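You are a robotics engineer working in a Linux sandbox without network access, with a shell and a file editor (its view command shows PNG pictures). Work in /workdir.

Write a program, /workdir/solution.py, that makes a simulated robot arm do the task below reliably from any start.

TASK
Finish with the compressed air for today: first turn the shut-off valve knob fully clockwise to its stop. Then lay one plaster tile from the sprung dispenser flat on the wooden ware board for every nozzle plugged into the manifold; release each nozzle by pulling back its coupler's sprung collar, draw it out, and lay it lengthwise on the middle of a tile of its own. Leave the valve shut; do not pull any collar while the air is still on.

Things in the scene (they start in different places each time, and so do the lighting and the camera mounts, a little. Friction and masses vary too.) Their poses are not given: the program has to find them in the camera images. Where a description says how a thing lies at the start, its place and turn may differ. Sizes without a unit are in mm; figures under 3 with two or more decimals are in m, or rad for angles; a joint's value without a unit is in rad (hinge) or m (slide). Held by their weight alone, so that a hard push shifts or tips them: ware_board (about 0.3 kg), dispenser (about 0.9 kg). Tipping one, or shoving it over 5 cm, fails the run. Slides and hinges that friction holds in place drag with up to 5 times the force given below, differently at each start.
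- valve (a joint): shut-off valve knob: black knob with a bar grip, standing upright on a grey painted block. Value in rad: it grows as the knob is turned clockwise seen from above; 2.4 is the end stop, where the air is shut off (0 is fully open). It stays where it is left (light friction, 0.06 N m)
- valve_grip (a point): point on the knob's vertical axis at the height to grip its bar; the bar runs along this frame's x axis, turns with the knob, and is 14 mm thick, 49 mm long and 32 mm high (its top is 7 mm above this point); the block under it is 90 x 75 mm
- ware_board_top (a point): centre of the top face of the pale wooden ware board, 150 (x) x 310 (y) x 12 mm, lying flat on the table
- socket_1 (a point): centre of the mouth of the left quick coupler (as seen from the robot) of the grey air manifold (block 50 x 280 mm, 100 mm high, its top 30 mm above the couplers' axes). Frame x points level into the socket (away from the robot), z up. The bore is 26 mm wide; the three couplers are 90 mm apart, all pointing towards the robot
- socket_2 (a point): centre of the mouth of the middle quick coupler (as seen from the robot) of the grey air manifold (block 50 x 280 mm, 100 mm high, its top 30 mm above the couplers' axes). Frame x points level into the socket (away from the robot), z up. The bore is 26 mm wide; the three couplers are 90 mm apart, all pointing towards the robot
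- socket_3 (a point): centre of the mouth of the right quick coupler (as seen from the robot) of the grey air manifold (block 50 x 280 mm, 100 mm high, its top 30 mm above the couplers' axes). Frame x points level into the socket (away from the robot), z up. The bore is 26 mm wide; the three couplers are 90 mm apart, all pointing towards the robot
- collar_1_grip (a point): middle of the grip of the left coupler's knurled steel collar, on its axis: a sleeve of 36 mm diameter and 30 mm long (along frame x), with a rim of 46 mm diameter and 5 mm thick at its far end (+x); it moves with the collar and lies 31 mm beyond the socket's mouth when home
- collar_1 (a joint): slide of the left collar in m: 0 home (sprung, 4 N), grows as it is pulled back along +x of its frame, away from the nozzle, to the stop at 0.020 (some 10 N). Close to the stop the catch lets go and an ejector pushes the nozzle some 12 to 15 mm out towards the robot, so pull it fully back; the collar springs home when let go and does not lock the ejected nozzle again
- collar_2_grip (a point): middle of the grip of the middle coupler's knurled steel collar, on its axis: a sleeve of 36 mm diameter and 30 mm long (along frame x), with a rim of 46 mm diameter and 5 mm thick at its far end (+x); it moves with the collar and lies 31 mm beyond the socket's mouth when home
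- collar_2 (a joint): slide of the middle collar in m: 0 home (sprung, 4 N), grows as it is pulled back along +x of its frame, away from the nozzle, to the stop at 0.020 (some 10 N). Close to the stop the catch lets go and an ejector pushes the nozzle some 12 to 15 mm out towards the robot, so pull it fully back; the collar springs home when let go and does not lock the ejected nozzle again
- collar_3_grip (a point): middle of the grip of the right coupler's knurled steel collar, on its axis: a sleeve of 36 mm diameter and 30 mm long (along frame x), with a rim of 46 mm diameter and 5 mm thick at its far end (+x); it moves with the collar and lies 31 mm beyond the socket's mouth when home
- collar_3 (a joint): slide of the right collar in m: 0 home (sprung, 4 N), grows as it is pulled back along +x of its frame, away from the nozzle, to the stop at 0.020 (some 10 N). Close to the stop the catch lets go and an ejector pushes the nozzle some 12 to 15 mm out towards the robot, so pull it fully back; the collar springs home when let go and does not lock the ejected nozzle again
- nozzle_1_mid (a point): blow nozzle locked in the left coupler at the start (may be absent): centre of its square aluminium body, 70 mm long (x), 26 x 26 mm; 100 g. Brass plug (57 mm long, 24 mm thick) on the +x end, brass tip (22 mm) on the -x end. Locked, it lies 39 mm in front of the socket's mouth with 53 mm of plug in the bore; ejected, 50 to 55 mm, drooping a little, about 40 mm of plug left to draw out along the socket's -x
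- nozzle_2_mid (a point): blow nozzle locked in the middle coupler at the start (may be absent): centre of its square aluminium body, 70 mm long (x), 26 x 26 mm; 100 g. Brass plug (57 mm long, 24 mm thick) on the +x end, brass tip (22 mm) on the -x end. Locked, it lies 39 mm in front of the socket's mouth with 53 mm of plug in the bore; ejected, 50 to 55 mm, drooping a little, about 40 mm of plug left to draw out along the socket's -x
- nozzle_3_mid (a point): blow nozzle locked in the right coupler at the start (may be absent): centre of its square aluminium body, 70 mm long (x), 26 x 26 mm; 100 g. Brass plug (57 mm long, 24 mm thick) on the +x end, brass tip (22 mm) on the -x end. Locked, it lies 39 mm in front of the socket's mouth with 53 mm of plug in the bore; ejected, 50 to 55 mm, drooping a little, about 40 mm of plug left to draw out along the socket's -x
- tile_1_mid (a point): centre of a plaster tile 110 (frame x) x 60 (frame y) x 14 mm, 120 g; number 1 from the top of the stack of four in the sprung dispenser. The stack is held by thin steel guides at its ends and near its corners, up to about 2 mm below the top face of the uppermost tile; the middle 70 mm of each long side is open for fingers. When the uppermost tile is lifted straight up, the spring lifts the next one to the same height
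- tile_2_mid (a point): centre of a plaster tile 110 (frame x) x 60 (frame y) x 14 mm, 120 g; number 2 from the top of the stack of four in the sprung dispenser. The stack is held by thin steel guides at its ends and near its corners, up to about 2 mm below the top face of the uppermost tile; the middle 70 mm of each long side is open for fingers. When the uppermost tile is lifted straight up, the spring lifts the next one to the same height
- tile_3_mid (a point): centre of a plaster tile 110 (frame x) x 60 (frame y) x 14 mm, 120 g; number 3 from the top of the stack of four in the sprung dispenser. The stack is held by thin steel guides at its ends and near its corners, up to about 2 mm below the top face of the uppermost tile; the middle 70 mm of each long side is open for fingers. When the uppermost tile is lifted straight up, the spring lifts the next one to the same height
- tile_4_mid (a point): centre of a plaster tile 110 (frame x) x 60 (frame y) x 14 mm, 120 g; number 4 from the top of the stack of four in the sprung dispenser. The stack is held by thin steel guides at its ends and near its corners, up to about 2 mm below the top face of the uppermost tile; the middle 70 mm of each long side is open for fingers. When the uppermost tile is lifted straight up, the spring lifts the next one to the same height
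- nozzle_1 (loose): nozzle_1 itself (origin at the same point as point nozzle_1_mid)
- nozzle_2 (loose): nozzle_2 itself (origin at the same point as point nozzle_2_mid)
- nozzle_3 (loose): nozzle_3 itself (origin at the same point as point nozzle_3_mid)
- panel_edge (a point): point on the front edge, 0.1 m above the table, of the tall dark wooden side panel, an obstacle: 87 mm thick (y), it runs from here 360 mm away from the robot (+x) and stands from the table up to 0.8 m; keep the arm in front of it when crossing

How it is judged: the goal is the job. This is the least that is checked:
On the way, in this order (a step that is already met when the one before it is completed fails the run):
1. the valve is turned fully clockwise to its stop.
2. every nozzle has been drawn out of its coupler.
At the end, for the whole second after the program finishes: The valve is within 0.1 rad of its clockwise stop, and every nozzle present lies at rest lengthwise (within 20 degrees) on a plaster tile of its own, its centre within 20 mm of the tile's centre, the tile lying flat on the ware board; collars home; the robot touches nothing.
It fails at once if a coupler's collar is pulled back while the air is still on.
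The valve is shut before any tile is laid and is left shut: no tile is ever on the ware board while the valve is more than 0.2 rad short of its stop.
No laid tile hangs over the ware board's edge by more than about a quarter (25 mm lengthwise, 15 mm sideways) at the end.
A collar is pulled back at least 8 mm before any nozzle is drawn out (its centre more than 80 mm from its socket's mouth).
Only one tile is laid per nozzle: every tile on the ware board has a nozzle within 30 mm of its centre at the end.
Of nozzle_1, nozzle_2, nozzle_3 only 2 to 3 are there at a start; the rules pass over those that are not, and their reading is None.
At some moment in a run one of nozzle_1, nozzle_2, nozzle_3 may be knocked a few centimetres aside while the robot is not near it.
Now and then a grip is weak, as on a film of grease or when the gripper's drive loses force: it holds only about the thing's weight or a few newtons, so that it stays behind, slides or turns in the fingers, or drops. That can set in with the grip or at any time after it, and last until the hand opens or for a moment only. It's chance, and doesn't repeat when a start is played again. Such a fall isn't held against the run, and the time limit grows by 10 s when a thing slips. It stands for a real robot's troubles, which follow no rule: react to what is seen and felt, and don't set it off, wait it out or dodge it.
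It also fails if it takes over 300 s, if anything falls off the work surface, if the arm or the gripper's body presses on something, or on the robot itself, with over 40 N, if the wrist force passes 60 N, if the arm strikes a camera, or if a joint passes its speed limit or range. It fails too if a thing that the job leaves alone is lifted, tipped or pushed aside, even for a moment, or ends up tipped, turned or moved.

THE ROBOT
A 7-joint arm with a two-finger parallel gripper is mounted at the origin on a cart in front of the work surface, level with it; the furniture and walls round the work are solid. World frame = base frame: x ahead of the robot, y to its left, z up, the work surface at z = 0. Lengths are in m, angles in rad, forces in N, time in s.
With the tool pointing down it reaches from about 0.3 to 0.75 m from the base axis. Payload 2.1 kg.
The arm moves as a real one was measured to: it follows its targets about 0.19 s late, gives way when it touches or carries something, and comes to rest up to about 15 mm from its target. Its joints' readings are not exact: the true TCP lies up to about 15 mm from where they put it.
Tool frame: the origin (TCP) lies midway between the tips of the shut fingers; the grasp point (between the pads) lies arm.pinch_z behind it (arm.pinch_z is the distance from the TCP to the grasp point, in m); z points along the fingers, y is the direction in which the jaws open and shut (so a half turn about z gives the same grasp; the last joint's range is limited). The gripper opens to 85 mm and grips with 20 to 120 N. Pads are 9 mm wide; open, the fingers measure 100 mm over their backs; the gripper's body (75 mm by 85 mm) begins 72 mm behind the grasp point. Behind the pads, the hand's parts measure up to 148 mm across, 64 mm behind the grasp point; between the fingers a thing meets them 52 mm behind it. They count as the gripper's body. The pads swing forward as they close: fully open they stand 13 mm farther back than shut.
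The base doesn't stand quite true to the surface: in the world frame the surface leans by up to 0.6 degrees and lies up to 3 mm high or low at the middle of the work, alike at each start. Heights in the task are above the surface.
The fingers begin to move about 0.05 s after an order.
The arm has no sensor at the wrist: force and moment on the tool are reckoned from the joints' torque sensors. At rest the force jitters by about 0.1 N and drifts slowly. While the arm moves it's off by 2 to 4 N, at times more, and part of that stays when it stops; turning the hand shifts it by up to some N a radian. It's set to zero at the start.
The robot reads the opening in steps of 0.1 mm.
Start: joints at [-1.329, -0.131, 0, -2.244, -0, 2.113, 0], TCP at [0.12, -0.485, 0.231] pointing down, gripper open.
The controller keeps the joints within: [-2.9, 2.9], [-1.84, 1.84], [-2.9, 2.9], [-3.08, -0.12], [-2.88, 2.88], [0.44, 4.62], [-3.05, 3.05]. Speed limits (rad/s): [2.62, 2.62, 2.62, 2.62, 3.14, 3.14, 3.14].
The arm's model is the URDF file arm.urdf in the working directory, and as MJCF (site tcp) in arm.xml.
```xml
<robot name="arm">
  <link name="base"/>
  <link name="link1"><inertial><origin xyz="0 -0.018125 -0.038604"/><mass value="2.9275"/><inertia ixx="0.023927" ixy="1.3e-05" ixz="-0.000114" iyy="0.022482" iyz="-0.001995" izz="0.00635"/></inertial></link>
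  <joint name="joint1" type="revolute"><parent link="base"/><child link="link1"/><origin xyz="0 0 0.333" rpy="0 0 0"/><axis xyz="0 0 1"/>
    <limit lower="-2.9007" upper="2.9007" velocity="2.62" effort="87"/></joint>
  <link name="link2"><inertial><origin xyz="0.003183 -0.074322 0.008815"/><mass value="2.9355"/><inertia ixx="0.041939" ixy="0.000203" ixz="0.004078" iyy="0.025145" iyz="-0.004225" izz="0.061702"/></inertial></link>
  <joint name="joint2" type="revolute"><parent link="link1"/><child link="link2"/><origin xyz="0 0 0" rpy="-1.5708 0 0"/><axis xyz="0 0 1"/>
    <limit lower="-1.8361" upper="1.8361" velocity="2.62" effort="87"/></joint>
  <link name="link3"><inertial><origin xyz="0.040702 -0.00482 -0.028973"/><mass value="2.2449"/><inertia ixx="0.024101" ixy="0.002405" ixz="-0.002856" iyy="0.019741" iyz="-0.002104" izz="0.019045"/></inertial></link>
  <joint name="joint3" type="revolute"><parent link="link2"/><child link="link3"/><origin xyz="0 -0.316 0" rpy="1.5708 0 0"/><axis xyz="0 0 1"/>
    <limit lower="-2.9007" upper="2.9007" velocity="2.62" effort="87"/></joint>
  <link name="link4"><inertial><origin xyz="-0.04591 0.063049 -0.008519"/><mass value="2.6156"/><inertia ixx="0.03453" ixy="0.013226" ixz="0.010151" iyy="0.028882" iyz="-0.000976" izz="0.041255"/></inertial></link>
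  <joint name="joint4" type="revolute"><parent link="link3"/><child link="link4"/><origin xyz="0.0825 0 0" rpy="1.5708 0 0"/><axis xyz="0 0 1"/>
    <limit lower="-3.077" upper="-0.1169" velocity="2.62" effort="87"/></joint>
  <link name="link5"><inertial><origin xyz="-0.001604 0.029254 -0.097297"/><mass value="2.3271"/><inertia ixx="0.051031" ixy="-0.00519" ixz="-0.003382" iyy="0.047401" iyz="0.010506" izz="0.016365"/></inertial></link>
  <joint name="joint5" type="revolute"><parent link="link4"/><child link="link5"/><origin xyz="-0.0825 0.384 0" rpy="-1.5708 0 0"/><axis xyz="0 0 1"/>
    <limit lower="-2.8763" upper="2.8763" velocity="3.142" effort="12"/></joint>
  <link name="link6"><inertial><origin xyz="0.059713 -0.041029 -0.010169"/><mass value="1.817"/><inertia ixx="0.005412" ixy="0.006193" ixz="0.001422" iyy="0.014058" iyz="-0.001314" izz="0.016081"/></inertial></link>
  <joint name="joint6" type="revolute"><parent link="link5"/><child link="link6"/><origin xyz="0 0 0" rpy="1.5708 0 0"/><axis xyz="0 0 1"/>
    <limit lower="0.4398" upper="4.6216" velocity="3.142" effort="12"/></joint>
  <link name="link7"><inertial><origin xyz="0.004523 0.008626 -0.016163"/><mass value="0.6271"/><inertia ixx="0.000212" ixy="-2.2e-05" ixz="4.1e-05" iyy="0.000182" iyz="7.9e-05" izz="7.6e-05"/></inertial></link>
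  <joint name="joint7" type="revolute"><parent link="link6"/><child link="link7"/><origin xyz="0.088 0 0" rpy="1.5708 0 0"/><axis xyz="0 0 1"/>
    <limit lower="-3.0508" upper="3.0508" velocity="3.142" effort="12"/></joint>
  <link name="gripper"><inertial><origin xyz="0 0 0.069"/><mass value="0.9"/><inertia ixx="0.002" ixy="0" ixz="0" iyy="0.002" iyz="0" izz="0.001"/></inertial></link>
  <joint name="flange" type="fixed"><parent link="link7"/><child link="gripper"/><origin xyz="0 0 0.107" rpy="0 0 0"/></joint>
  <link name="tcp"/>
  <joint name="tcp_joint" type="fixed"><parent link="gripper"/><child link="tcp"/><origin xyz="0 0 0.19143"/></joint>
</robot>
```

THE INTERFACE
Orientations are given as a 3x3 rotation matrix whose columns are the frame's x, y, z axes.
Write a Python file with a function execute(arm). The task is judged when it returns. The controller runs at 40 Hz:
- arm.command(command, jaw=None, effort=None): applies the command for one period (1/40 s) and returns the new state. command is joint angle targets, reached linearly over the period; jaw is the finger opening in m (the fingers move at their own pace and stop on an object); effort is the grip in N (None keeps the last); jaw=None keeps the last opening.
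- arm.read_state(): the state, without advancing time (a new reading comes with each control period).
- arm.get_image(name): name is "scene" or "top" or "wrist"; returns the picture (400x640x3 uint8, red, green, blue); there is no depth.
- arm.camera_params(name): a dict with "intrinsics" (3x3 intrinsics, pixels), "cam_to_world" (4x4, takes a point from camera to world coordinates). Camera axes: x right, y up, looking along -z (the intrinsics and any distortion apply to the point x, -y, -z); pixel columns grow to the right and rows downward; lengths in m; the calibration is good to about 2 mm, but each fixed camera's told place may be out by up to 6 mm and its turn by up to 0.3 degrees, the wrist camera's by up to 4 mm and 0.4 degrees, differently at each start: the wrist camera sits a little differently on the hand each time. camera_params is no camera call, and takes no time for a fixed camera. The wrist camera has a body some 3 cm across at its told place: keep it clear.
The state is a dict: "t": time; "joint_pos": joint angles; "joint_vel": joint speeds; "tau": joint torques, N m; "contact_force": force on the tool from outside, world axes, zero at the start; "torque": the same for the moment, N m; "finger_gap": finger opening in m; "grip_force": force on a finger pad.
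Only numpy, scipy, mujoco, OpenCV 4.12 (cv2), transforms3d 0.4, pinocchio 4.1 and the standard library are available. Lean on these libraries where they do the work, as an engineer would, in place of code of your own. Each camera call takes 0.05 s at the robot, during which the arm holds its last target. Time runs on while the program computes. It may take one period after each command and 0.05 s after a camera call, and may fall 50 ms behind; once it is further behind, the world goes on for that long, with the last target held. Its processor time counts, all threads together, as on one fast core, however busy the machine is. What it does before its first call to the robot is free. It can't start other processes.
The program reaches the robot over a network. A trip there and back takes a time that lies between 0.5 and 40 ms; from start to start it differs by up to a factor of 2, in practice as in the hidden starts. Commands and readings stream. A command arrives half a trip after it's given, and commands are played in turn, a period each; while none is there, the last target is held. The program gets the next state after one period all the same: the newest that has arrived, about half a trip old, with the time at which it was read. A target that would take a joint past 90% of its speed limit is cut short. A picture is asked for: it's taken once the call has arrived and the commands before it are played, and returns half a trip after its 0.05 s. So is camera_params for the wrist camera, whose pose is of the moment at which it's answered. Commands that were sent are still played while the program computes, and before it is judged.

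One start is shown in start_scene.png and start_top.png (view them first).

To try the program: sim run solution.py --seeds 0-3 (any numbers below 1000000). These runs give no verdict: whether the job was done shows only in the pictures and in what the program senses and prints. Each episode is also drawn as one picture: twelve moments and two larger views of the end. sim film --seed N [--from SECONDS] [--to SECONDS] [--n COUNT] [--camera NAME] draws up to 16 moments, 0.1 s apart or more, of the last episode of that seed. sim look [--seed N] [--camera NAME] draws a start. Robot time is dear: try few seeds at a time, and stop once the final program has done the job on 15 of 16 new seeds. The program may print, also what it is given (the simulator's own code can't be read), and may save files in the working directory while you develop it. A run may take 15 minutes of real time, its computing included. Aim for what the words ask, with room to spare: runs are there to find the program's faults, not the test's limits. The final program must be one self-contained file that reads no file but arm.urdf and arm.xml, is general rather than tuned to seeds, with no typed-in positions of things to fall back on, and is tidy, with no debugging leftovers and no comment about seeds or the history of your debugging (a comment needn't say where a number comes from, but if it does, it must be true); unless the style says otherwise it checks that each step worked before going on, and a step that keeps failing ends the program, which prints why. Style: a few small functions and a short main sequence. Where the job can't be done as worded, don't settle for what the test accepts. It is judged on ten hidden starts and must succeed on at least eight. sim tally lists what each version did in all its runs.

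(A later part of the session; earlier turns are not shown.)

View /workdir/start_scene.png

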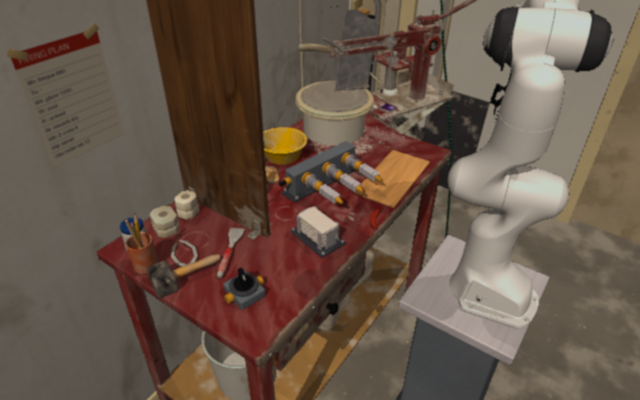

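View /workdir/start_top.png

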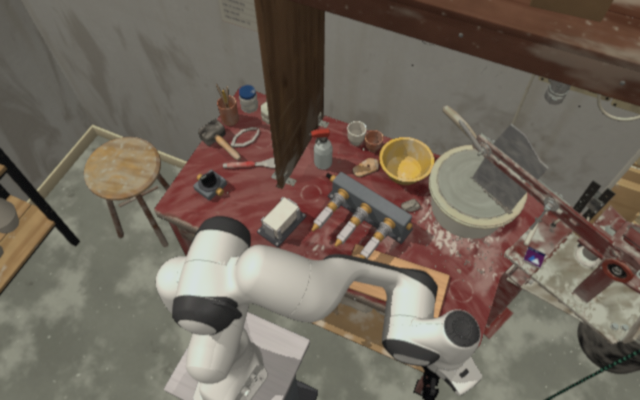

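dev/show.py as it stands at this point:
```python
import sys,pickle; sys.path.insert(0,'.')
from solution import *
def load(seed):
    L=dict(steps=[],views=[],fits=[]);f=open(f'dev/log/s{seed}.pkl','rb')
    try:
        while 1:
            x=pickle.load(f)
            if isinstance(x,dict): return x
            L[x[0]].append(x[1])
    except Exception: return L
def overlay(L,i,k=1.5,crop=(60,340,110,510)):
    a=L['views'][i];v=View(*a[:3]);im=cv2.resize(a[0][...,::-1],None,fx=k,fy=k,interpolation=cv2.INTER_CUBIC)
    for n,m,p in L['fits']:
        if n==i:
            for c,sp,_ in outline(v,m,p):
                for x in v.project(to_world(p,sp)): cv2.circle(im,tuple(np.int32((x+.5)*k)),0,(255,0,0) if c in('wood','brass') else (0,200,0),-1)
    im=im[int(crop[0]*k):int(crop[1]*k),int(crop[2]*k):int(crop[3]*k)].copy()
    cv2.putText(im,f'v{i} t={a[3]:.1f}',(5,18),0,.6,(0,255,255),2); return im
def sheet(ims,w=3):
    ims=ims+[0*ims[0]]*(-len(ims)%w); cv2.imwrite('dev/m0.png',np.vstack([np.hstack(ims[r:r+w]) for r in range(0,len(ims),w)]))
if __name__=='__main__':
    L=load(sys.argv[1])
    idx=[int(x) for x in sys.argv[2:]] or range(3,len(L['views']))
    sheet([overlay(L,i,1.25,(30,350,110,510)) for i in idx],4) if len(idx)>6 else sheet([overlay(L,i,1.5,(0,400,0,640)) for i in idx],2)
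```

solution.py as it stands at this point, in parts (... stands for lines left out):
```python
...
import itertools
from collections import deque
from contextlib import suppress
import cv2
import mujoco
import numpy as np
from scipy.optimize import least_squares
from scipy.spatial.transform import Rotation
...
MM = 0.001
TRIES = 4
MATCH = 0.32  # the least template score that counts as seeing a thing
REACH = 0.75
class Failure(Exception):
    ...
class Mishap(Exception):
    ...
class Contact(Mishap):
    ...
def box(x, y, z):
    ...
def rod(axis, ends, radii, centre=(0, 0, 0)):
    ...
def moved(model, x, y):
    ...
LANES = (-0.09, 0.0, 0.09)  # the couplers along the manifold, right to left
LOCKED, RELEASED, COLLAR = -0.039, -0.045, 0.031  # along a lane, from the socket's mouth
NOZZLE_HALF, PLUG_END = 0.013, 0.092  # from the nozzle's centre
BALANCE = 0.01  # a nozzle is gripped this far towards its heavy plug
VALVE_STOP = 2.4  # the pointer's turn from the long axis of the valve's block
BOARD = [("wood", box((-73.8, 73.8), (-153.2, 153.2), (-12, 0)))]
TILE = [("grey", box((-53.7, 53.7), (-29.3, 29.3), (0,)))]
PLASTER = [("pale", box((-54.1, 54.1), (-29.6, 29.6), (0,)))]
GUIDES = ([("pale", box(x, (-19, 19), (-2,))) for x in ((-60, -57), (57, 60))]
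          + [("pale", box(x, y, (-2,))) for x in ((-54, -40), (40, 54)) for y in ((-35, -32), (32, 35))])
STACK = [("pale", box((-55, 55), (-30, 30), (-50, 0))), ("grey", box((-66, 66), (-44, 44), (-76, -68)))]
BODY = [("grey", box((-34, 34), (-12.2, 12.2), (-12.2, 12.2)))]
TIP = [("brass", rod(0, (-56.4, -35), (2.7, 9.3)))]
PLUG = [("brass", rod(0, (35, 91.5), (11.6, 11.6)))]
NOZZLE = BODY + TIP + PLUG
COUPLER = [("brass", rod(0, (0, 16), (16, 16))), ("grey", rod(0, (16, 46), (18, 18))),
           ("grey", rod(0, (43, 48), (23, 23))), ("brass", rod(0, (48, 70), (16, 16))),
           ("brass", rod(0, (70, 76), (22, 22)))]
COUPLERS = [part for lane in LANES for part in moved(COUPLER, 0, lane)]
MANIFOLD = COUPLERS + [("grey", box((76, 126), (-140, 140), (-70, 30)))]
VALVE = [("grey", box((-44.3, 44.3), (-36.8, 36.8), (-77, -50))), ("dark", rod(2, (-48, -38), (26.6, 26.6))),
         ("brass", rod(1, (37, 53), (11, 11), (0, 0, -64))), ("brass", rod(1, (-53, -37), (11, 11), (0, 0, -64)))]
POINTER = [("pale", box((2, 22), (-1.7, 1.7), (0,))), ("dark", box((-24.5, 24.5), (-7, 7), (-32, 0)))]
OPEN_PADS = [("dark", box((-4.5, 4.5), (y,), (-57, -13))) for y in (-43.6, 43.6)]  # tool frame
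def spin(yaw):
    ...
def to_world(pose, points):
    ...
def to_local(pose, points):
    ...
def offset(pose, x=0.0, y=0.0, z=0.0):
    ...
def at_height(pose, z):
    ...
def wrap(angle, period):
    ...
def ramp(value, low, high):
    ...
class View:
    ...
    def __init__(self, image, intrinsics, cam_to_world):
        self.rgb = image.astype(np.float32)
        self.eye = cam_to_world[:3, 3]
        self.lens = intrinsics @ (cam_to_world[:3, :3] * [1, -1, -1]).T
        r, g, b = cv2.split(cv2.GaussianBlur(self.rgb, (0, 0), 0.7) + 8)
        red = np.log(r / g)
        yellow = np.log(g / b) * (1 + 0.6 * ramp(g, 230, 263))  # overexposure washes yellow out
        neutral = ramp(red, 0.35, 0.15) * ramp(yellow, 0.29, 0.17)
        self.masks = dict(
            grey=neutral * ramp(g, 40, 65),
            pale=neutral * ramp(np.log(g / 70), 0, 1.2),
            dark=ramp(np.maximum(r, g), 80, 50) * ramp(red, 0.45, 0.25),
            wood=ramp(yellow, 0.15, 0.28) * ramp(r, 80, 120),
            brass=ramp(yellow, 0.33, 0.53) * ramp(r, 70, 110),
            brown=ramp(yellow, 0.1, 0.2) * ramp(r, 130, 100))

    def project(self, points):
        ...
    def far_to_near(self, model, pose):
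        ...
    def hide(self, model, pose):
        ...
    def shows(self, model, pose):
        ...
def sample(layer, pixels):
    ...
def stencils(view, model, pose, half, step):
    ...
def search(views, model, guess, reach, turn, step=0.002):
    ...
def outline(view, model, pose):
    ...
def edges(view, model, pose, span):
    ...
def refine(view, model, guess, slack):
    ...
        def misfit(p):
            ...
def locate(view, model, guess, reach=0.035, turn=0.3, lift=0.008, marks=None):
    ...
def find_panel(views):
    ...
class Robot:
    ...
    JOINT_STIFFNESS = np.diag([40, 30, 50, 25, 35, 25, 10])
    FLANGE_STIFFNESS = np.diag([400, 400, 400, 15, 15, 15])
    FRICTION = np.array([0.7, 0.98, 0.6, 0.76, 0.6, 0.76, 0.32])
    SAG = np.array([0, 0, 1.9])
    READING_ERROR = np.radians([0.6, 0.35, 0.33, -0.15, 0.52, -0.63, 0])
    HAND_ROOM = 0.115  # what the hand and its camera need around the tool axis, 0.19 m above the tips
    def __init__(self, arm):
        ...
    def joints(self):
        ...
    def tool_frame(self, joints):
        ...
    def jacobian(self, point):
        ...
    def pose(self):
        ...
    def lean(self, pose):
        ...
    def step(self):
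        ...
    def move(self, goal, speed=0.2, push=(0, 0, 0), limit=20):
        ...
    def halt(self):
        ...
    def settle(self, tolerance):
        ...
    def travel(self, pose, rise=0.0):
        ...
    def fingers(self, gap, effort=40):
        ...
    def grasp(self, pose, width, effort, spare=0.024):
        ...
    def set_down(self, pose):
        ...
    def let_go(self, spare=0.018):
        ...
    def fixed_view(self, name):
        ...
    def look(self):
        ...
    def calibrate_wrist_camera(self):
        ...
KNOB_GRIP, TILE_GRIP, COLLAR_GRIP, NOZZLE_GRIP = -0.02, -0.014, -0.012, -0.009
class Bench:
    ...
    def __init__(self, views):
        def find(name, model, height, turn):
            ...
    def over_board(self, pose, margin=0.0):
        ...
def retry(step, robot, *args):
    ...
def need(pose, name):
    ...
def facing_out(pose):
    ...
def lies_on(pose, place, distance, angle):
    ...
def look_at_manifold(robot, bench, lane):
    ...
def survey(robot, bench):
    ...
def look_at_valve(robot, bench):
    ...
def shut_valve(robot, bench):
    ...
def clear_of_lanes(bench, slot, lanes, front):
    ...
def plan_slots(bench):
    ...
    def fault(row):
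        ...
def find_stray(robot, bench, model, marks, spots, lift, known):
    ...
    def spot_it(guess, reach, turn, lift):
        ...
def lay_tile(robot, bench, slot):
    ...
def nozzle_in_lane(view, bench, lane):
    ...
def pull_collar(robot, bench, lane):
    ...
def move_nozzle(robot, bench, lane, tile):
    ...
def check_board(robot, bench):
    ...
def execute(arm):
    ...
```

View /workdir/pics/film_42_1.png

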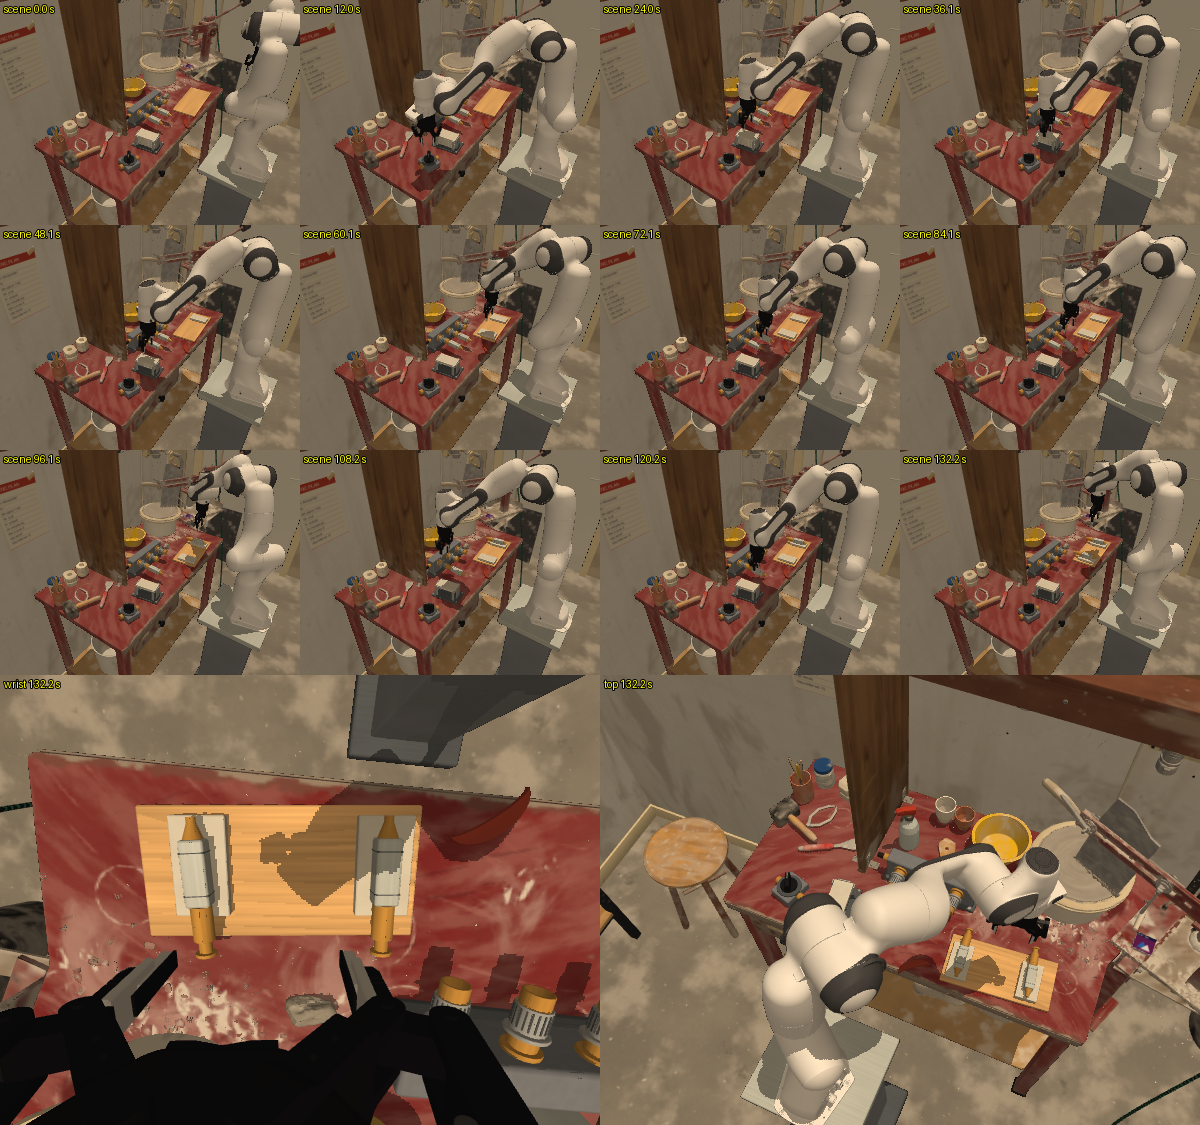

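```bash
cd /workdir && sim film --seed 1 --from 27.3 --to 29.5 --n 12 --camera scene; python dev/show.py 7 10 11 25 26
```

View /workdir/dev/m0.png

```text
picture: /workdir/pics/part_3_1.png
```

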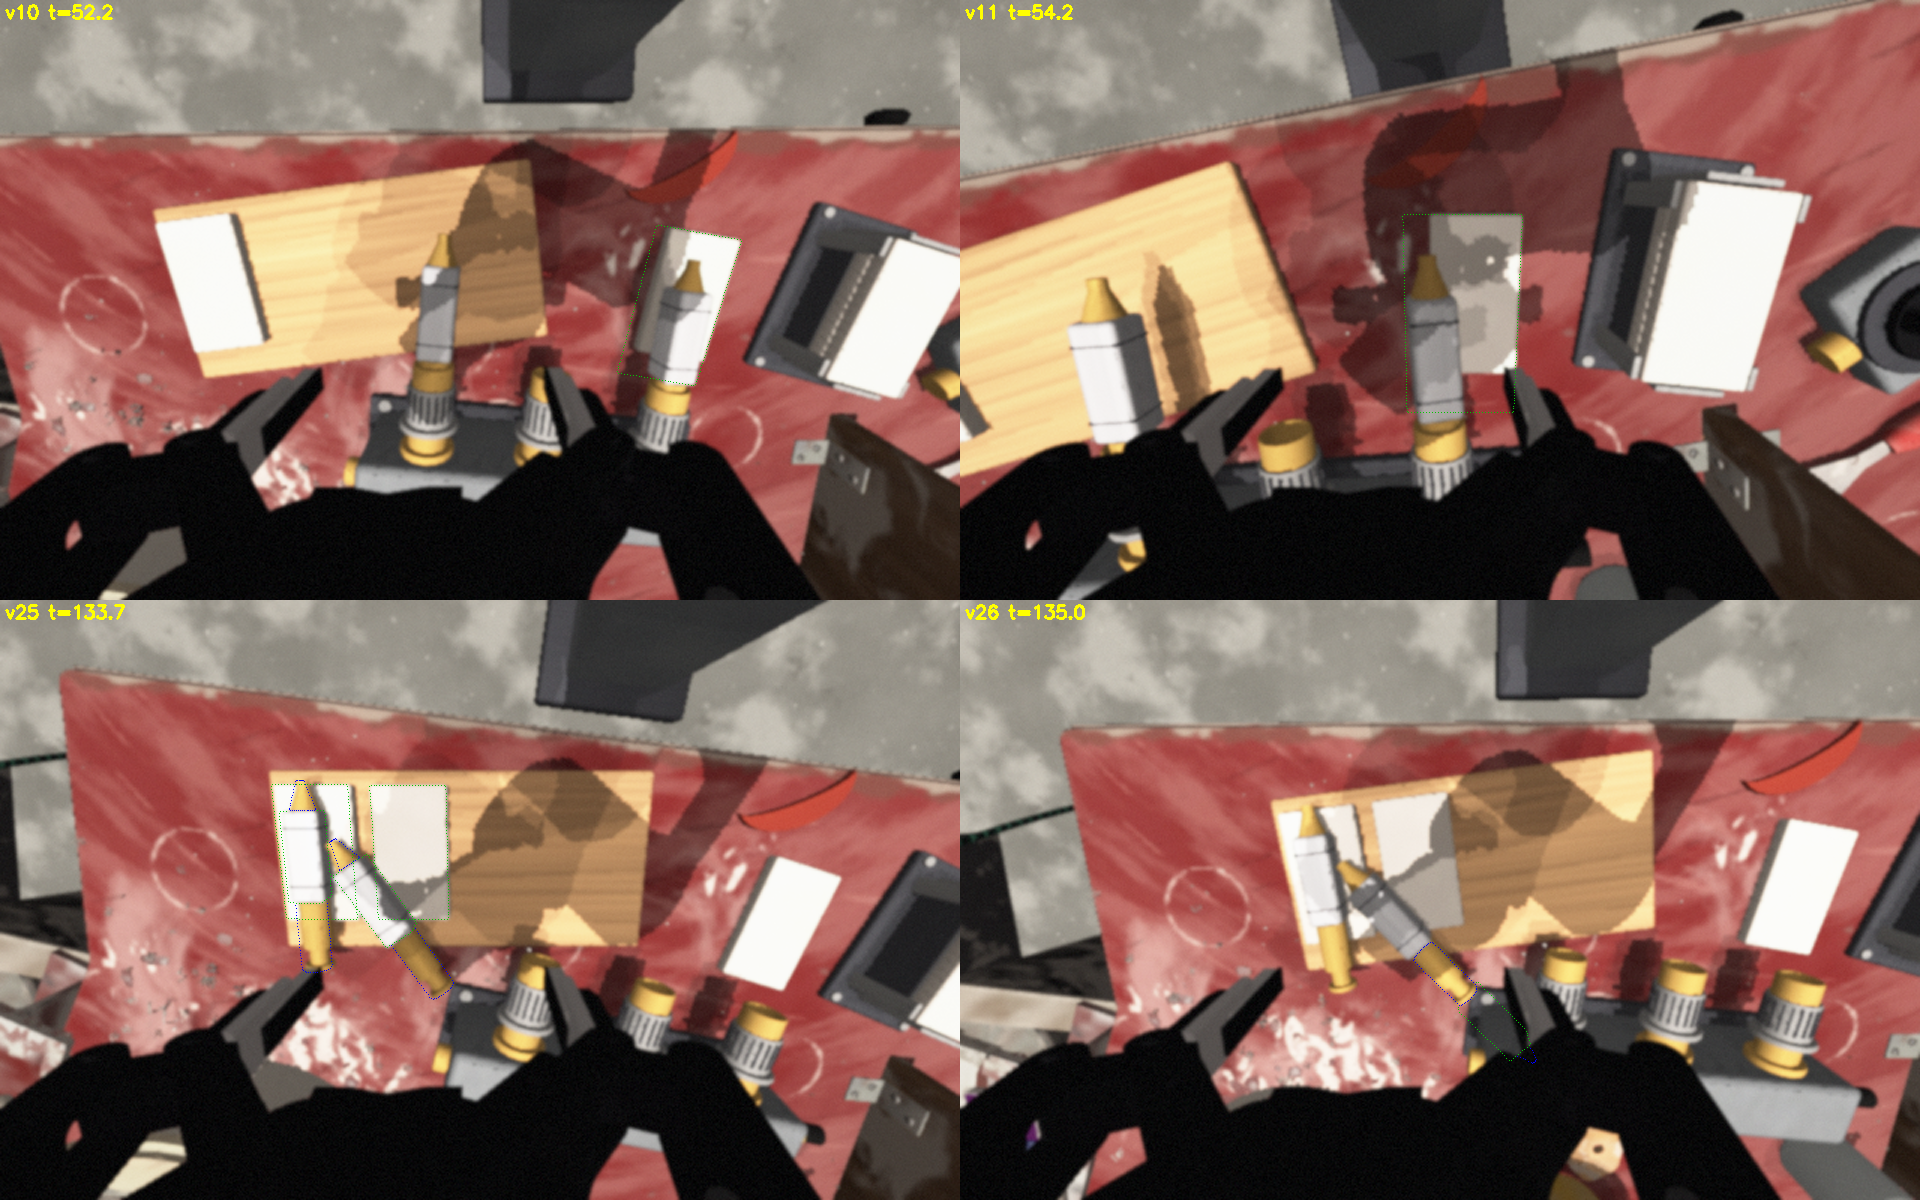

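View /workdir/pics/part_3_1.png

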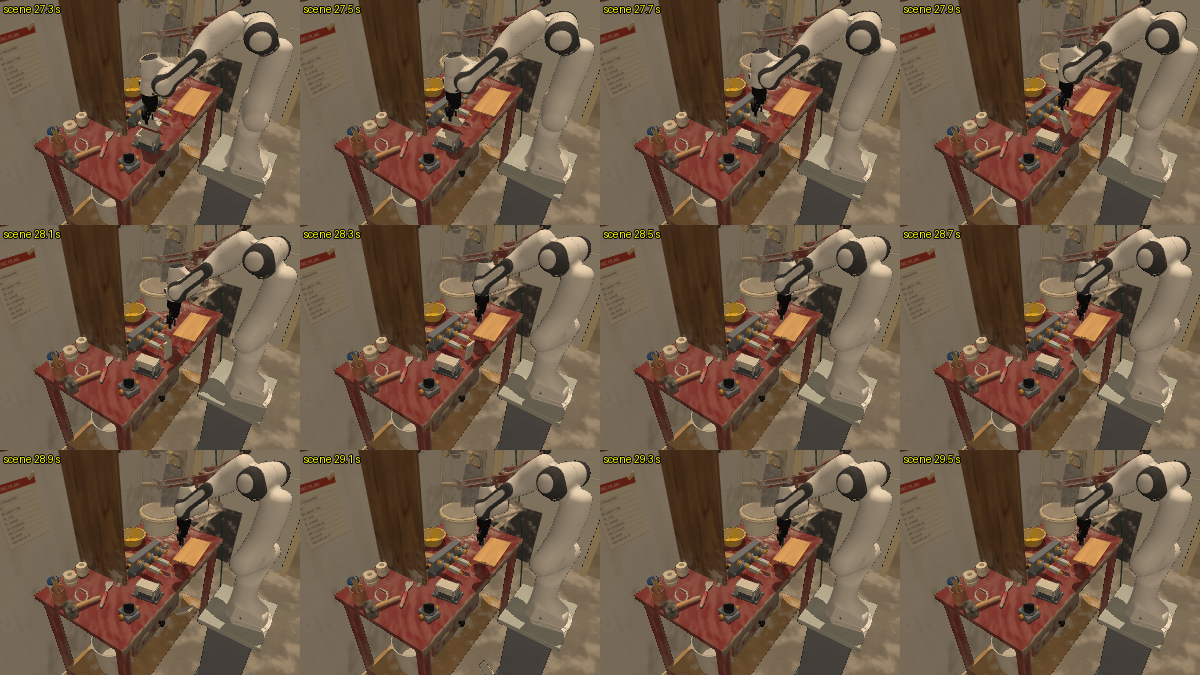

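```bash
cd /workdir && cp solution.py dev/v10.py && python - <<'P'
s=open('solution.py').read()
def rep(a,b):
    global s
    assert s.count(a)==1,a
    s=s.replace(a,b)
rep('TIP = [("brass", rod','TIP = [("brass tip", rod')
rep('''            brown=ramp(yellow, 0.1, 0.2) * ramp(r, 130, 100))
''','''            brown=ramp(yellow, 0.1, 0.2) * ramp(r, 130, 100))
        self.masks["brass tip"] = self.masks["brass"]  # scored on its own, it tells a nozzle's two ends apart
''')
open('solution.py','w').write(s)
P
cat > dev/t6.py <<'P'
from show import *
import time
np.set_printoptions(precision=3,suppress=True)
for seed in (1,2,7,16,3,9,6,19):
    L=load(seed)
    for n,m,p in L['fits']:
        if len(m)==3 and m[0][0]=='grey' and m[2][0]=='brass':
            v=View(*L['views'][n][:3])
            old=[('brass',TIP[0][1])]+PLUG
            rev=offset(p,0.127);rev[3]+=np.pi
            print(seed,n,p,'old %.2f new %.2f tip %.2f | rev new %.2f'%(search([v],old,p,.002,0)[1],search([v],TIP+PLUG,p,.002,0)[1],search([v],TIP,p,.002,0)[1],search([v],TIP+PLUG,rev,.004,0.1)[1]),v.shows(NOZZLE,p))
P
PYTHONPATH=$PYTHONPATH:dev python dev/t6.py; grep -h -o -E "v[0-9]+ (COUPLERS|VALVE|BOARD|TILE|PLASTER|front) .*score [0-9.]+" dev/all.txt | awk '{print $2,$NF}' | sort -k1,1 -k2,2n | awk '{a[$1]=a[$1]" "$2} END{for(k in a)print k, substr(a[k],1,500)}'
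```

```text
1 16 [ 0.423 -0.442  0.045 -0.288] old 0.08 new 0.05 tip 0.02 | rev new 0.05 False
1 17 [ 0.452 -0.05   0.014 -0.071] old 0.62 new 0.49 tip 0.34 | rev new 0.30 True
1 18 [ 0.451 -0.051  0.018 -0.08 ] old 0.66 new 0.54 tip 0.41 | rev new 0.34 True
1 19 [ 0.443 -0.422  0.045  0.147] old 0.65 new 0.60 tip 0.54 | rev new 0.33 True
1 24 [ 0.443 -0.422  0.045  0.145] old 0.64 new 0.61 tip 0.56 | rev new 0.33 True
1 24 [ 0.422 -0.228  0.043  0.1  ] old 0.56 new 0.48 tip 0.35 | rev new 0.30 True
2 20 [ 0.489 -0.464  0.046 -3.007] old 0.00 new 0.00 tip 0.00 | rev new 0.00 False
2 21 [ 0.446 -0.147  0.018 -0.563] old 0.74 new 0.75 tip 0.77 | rev new 0.37 True
2 22 [ 0.446 -0.147  0.018 -0.561] old 0.74 new 0.77 tip 0.81 | rev new 0.37 True
2 23 [ 0.476 -0.457  0.046  0.12 ] old 0.68 new 0.67 tip 0.66 | rev new 0.35 True
2 27 [ 0.476 -0.457  0.046  0.12 ] old 0.68 new 0.67 tip 0.65 | rev new 0.34 True
2 27 [ 0.457 -0.262  0.045  0.123] old 0.65 new 0.64 tip 0.65 | rev new 0.32 True
7 17 [ 0.474 -0.388  0.045  1.216] old 0.02 new 0.01 tip 0.00 | rev new 0.12 False
7 18 [ 0.417 -0.203  0.03  -0.118] old 0.66 new 0.65 tip 0.64 | rev new 0.32 True
7 19 [ 0.417 -0.203  0.028 -0.119] old 0.69 new 0.71 tip 0.73 | rev new 0.34 True
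7 20 [ 0.454 -0.402  0.045  0.111] old 0.66 new 0.68 tip 0.70 | rev new 0.33 True
7 25 [ 0.454 -0.402  0.045  0.12 ] old 0.68 new 0.69 tip 0.71 | rev new 0.34 True
7 25 [ 0.482 -0.347  0.045  0.705] old 0.66 new 0.67 tip 0.69 | rev new 0.35 True
7 26 [ 0.589 -0.261  0.021 -2.386] old 0.63 new 0.39 tip 0.00 | rev new 0.56 False
7 27 [ 0.591 -0.261  0.018 -2.388] old 0.63 new 0.39 tip 0.00 | rev new 0.53 False
7 28 [ 0.59  -0.286  0.015 -2.463] old 0.63 new 0.55 tip 0.35 | rev new 0.51 True
7 29 [ 0.454 -0.402  0.045  0.116] old 0.67 new 0.69 tip 0.71 | rev new 0.33 True
7 29 [ 0.469 -0.327  0.045  0.346] old 0.45 new 0.26 tip 0.00 | rev new 0.41 False
7 30 [ 0.589 -0.261  0.021 -2.387] old 0.63 new 0.39 tip 0.00 | rev new 0.58 False
7 31 [ 0.591 -0.261  0.018 -2.392] old 0.63 new 0.40 tip 0.00 | rev new 0.55 False
7 32 [ 0.589 -0.282  0.019 -2.436] old 0.64 new 0.56 tip 0.34 | rev new 0.60 True
7 33 [ 0.454 -0.402  0.045  0.118] old 0.67 new 0.69 tip 0.72 | rev new 0.33 True
7 33 [ 0.483 -0.348  0.045  0.737] old 0.71 new 0.71 tip 0.72 | rev new 0.46 True
7 34 [ 0.589 -0.261  0.021 -2.385] old 0.63 new 0.39 tip 0.00 | rev new 0.55 False
7 35 [ 0.592 -0.261  0.018 -2.389] old 0.63 new 0.40 tip 0.00 | rev new 0.54 False
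7 36 [ 0.584 -0.274  0.031 -2.425] old 0.59 new 0.48 tip 0.19 | rev new 0.64 True
7 37 [ 0.454 -0.402  0.045  0.118] old 0.67 new 0.69 tip 0.71 | rev new 0.33 True
7 37 [ 0.483 -0.348  0.045  0.738] old 0.71 new 0.71 tip 0.72 | rev new 0.46 True
7 38 [ 0.589 -0.261  0.021 -2.385] old 0.63 new 0.39 tip 0.00 | rev new 0.55 False
7 39 [ 0.592 -0.261  0.018 -2.391] old 0.64 new 0.39 tip 0.00 | rev new 0.55 False
7 40 [ 0.591 -0.287  0.011 -2.44 ] old 0.67 new 0.64 tip 0.52 | rev new 0.55 True
16 16 [ 0.511 -0.478  0.045  0.028] old 0.64 new 0.65 tip 0.69 | rev new 0.32 True
16 21 [ 0.511 -0.478  0.045  0.026] old 0.65 new 0.66 tip 0.68 | rev new 0.32 True
16 21 [ 0.484 -0.288  0.043 -1.068] old 0.03 new 0.02 tip 0.00 | rev new 0.03 False
16 22 [ 0.44  -0.063 -0.044  1.722] old 0.17 new 0.10 tip 0.00 | rev new 0.11 False
16 23 [ 0.423 -0.071 -0.011  1.547] old 0.17 new 0.10 tip 0.00 | rev new 0.10 False
16 24 [0.464 0.013 0.012 0.333] old 0.72 new 0.73 tip 0.77 | rev new 0.64 True
16 25 [0.463 0.014 0.015 0.328] old 0.70 new 0.73 tip 0.82 | rev new 0.41 True
16 26 [ 0.511 -0.478  0.045  0.029] old 0.65 new 0.66 tip 0.69 | rev new 0.32 True
16 26 [ 0.483 -0.288  0.043 -1.014] old 0.03 new 0.02 tip 0.00 | rev new 0.02 False
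16 27 [ 0.441 -0.073 -0.018  1.756] old 0.17 new 0.10 tip 0.00 | rev new 0.11 False
16 28 [ 0.435 -0.124  0.059  1.683] old 0.12 new 0.07 tip 0.00 | rev new 0.07 False
16 29 [0.464 0.014 0.012 0.334] old 0.73 new 0.72 tip 0.75 | rev new 0.64 True
16 30 [0.463 0.014 0.015 0.328] old 0.70 new 0.73 tip 0.82 | rev new 0.41 True
16 31 [ 0.511 -0.478  0.045  0.028] old 0.65 new 0.66 tip 0.69 | rev new 0.32 True
16 31 [ 0.485 -0.29   0.043 -1.06 ] old 0.04 new 0.02 tip 0.00 | rev new 0.03 False
16 32 [ 0.44  -0.065 -0.039  1.723] old 0.17 new 0.10 tip 0.00 | rev new 0.11 False
16 33 [ 0.438 -0.079  0.001  1.725] old 0.16 new 0.10 tip -0.00 | rev new 0.10 False
16 34 [0.464 0.014 0.012 0.333] old 0.73 new 0.72 tip 0.74 | rev new 0.64 True
16 35 [0.463 0.014 0.015 0.328] old 0.71 new 0.73 tip 0.82 | rev new 0.41 True
16 36 [ 0.511 -0.478  0.045  0.03 ] old 0.64 new 0.66 tip 0.69 | rev new 0.32 True
16 36 [ 0.486 -0.287  0.043 -1.142] old 0.03 new 0.01 tip 0.00 | rev new 0.01 False
16 37 [ 0.441 -0.074 -0.017  1.759] old 0.17 new 0.10 tip 0.00 | rev new 0.10 False
16 38 [ 0.439 -0.076 -0.003  1.73 ] old 0.16 new 0.10 tip 0.00 | rev new 0.10 False
16 39 [0.464 0.014 0.012 0.335] old 0.72 new 0.72 tip 0.74 | rev new 0.64 True
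16 40 [0.463 0.014 0.015 0.329] old 0.70 new 0.73 tip 0.82 | rev new 0.41 True
3 14 [ 0.556 -0.502  0.048 -0.043] old 0.64 new 0.63 tip 0.61 | rev new 0.33 True
3 18 [ 0.556 -0.503  0.048 -0.042] old 0.64 new 0.63 tip 0.61 | rev new 0.32 True
3 18 [ 0.565 -0.31   0.047 -0.044] old 0.65 new 0.62 tip 0.58 | rev new 0.33 True
9 14 [ 0.481 -0.389  0.045 -0.021] old 0.52 new 0.53 tip 0.55 | rev new 0.25 True
9 20 [ 0.48  -0.39   0.045 -0.013] old 0.51 new 0.53 tip 0.56 | rev new 0.26 True
9 20 [ 0.484 -0.311  0.044 -0.038] old 0.51 new 0.46 tip 0.40 | rev new 0.27 True
9 24 [ 0.48  -0.39   0.045 -0.013] old 0.51 new 0.53 tip 0.56 | rev new 0.26 True
9 24 [ 0.484 -0.311  0.044 -0.04 ] old 0.51 new 0.47 tip 0.40 | rev new 0.27 True
9 24 [ 0.488 -0.235  0.043 -0.046] old 0.49 new 0.43 tip 0.34 | rev new 0.26 True
6 16 [ 0.432 -0.418  0.04  -0.103] old 0.71 new 0.71 tip 0.73 | rev new 0.36 True
6 20 [ 0.432 -0.417  0.041 -0.104] old 0.72 new 0.71 tip 0.72 | rev new 0.35 True
6 20 [ 0.441 -0.316  0.047 -0.111] old 0.69 new 0.69 tip 0.70 | rev new 0.34 True
6 24 [ 0.432 -0.417  0.043 -0.106] old 0.71 new 0.71 tip 0.72 | rev new 0.35 True
6 24 [ 0.441 -0.316  0.047 -0.112] old 0.68 new 0.69 tip 0.71 | rev new 0.34 True
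6 24 [ 0.453 -0.215  0.042 -0.129] old 0.65 new 0.66 tip 0.68 | rev new 0.32 True
19 16 [ 0.514 -0.524  0.043 -0.038] old 0.46 new 0.55 tip 0.67 | rev new 0.21 True
19 20 [ 0.514 -0.524  0.043 -0.038] old 0.47 new 0.56 tip 0.68 | rev new 0.21 True
19 20 [ 0.515 -0.422  0.046 -0.016] old 0.66 new 0.67 tip 0.69 | rev new 0.33 True
19 24 [ 0.514 -0.524  0.043 -0.039] old 0.46 new 0.54 tip 0.66 | rev new 0.21 True
19 24 [ 0.515 -0.422  0.046 -0.018] old 0.66 new 0.67 tip 0.69 | rev new 0.33 True
19 24 [ 0.521 -0.32   0.044 -0.046] old 0.69 new 0.69 tip 0.68 | rev new 0.35 True
front  0.02 0.03 0.03 0.03 0.05 0.05 0.06 0.06 0.09 0.24 0.25 0.51 0.52 0.57 0.60 0.60 0.61 0.62 0.62 0.62 0.62 0.63 0.63 0.64 0.64 0.64 0.66 0.67 0.67 0.68 0.69 0.69 0.69 0.70 0.71 0.71 0.71 0.71 0.72 0.72 0.73 0.73 0.74 0.75 0.75 0.75 0.75 0.75 0.75 0.76 0.76 0.76 0.76 0.77 0.77 0.77 0.77 0.77 0.77 0.77 0.77 0.77 0.78 0.78 0.78 0.78 0.79 0.80 0.80 0.80 0.80 0.81 0.81 0.82 0.83 0.83 0.83 0.83 0.83 0.83 0.84 0.84 0.84 0.85 0.85 0.85 0.85 0.85 0.85 0.85 0.85 0.86 0.86 0.86 0.86 0.87 0.87 0.87 0.87 0.87
VALVE  0.53 0.56 0.56 0.57 0.60 0.60 0.63 0.63 0.63 0.64 0.65 0.67 0.70 0.71 0.72 0.72 0.72 0.72 0.72 0.72 0.72 0.72 0.72 0.73 0.73 0.73 0.73 0.73 0.73 0.73 0.74 0.74 0.76 0.76 0.76 0.77 0.77 0.77 0.78 0.78
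PLASTER  0.04 0.37 0.39 0.45 0.56 0.60 0.62 0.89 0.91
COUPLERS  0.47 0.48 0.54 0.54 0.55 0.55 0.55 0.55 0.56 0.56 0.56 0.58 0.58 0.58 0.58 0.58 0.59 0.59 0.59 0.59 0.59 0.59 0.59 0.60 0.60 0.60 0.61 0.61 0.61 0.61 0.61 0.61 0.61 0.61 0.61 0.61 0.61 0.61 0.62 0.62 0.62 0.62 0.62 0.63 0.63 0.63 0.63 0.63 0.63 0.63 0.63 0.64 0.64 0.64 0.64 0.64 0.64 0.64 0.64 0.64 0.64 0.64 0.64 0.64 0.65 0.65 0.65 0.65 0.65 0.65 0.65 0.65 0.65 0.65 0.66 0.66 0.66 0.66 0.66 0.67 0.67
BOARD  0.80 0.86 0.90 0.90 0.90 0.91 0.91 0.91 0.91 0.94 0.94 0.94 0.95 0.95 0.95 0.96 0.96
TILE  0.36 0.43 0.44 0.44 0.44 0.44 0.45 0.47 0.53 0.54 0.56 0.57 0.58 0.58 0.58 0.67 0.67 0.67 0.67 0.69 0.69 0.69 0.69 0.73 0.73 0.73 0.74 0.74 0.75 0.75 0.75 0.75 0.75 0.76 0.76 0.77 0.78 0.78 0.78 0.78 0.78 0.78 0.78 0.79 0.79 0.79 0.79 0.79 0.79 0.79 0.79 0.79 0.79 0.79 0.80 0.80 0.80 0.80 0.80 0.80 0.80 0.81 0.81 0.81 0.82 0.83 0.83 0.83 0.84 0.84 0.84 0.84 0.84 0.85 0.85 0.85 0.86 0.86 0.88 0.88 0.88 0.88 0.89 0.89 0.89 0.89 0.89 0.89 0.89 0.90 0.90 0.90 0.90 0.90 0.90 0.90 0.91 0.92 0.92 0.92
```

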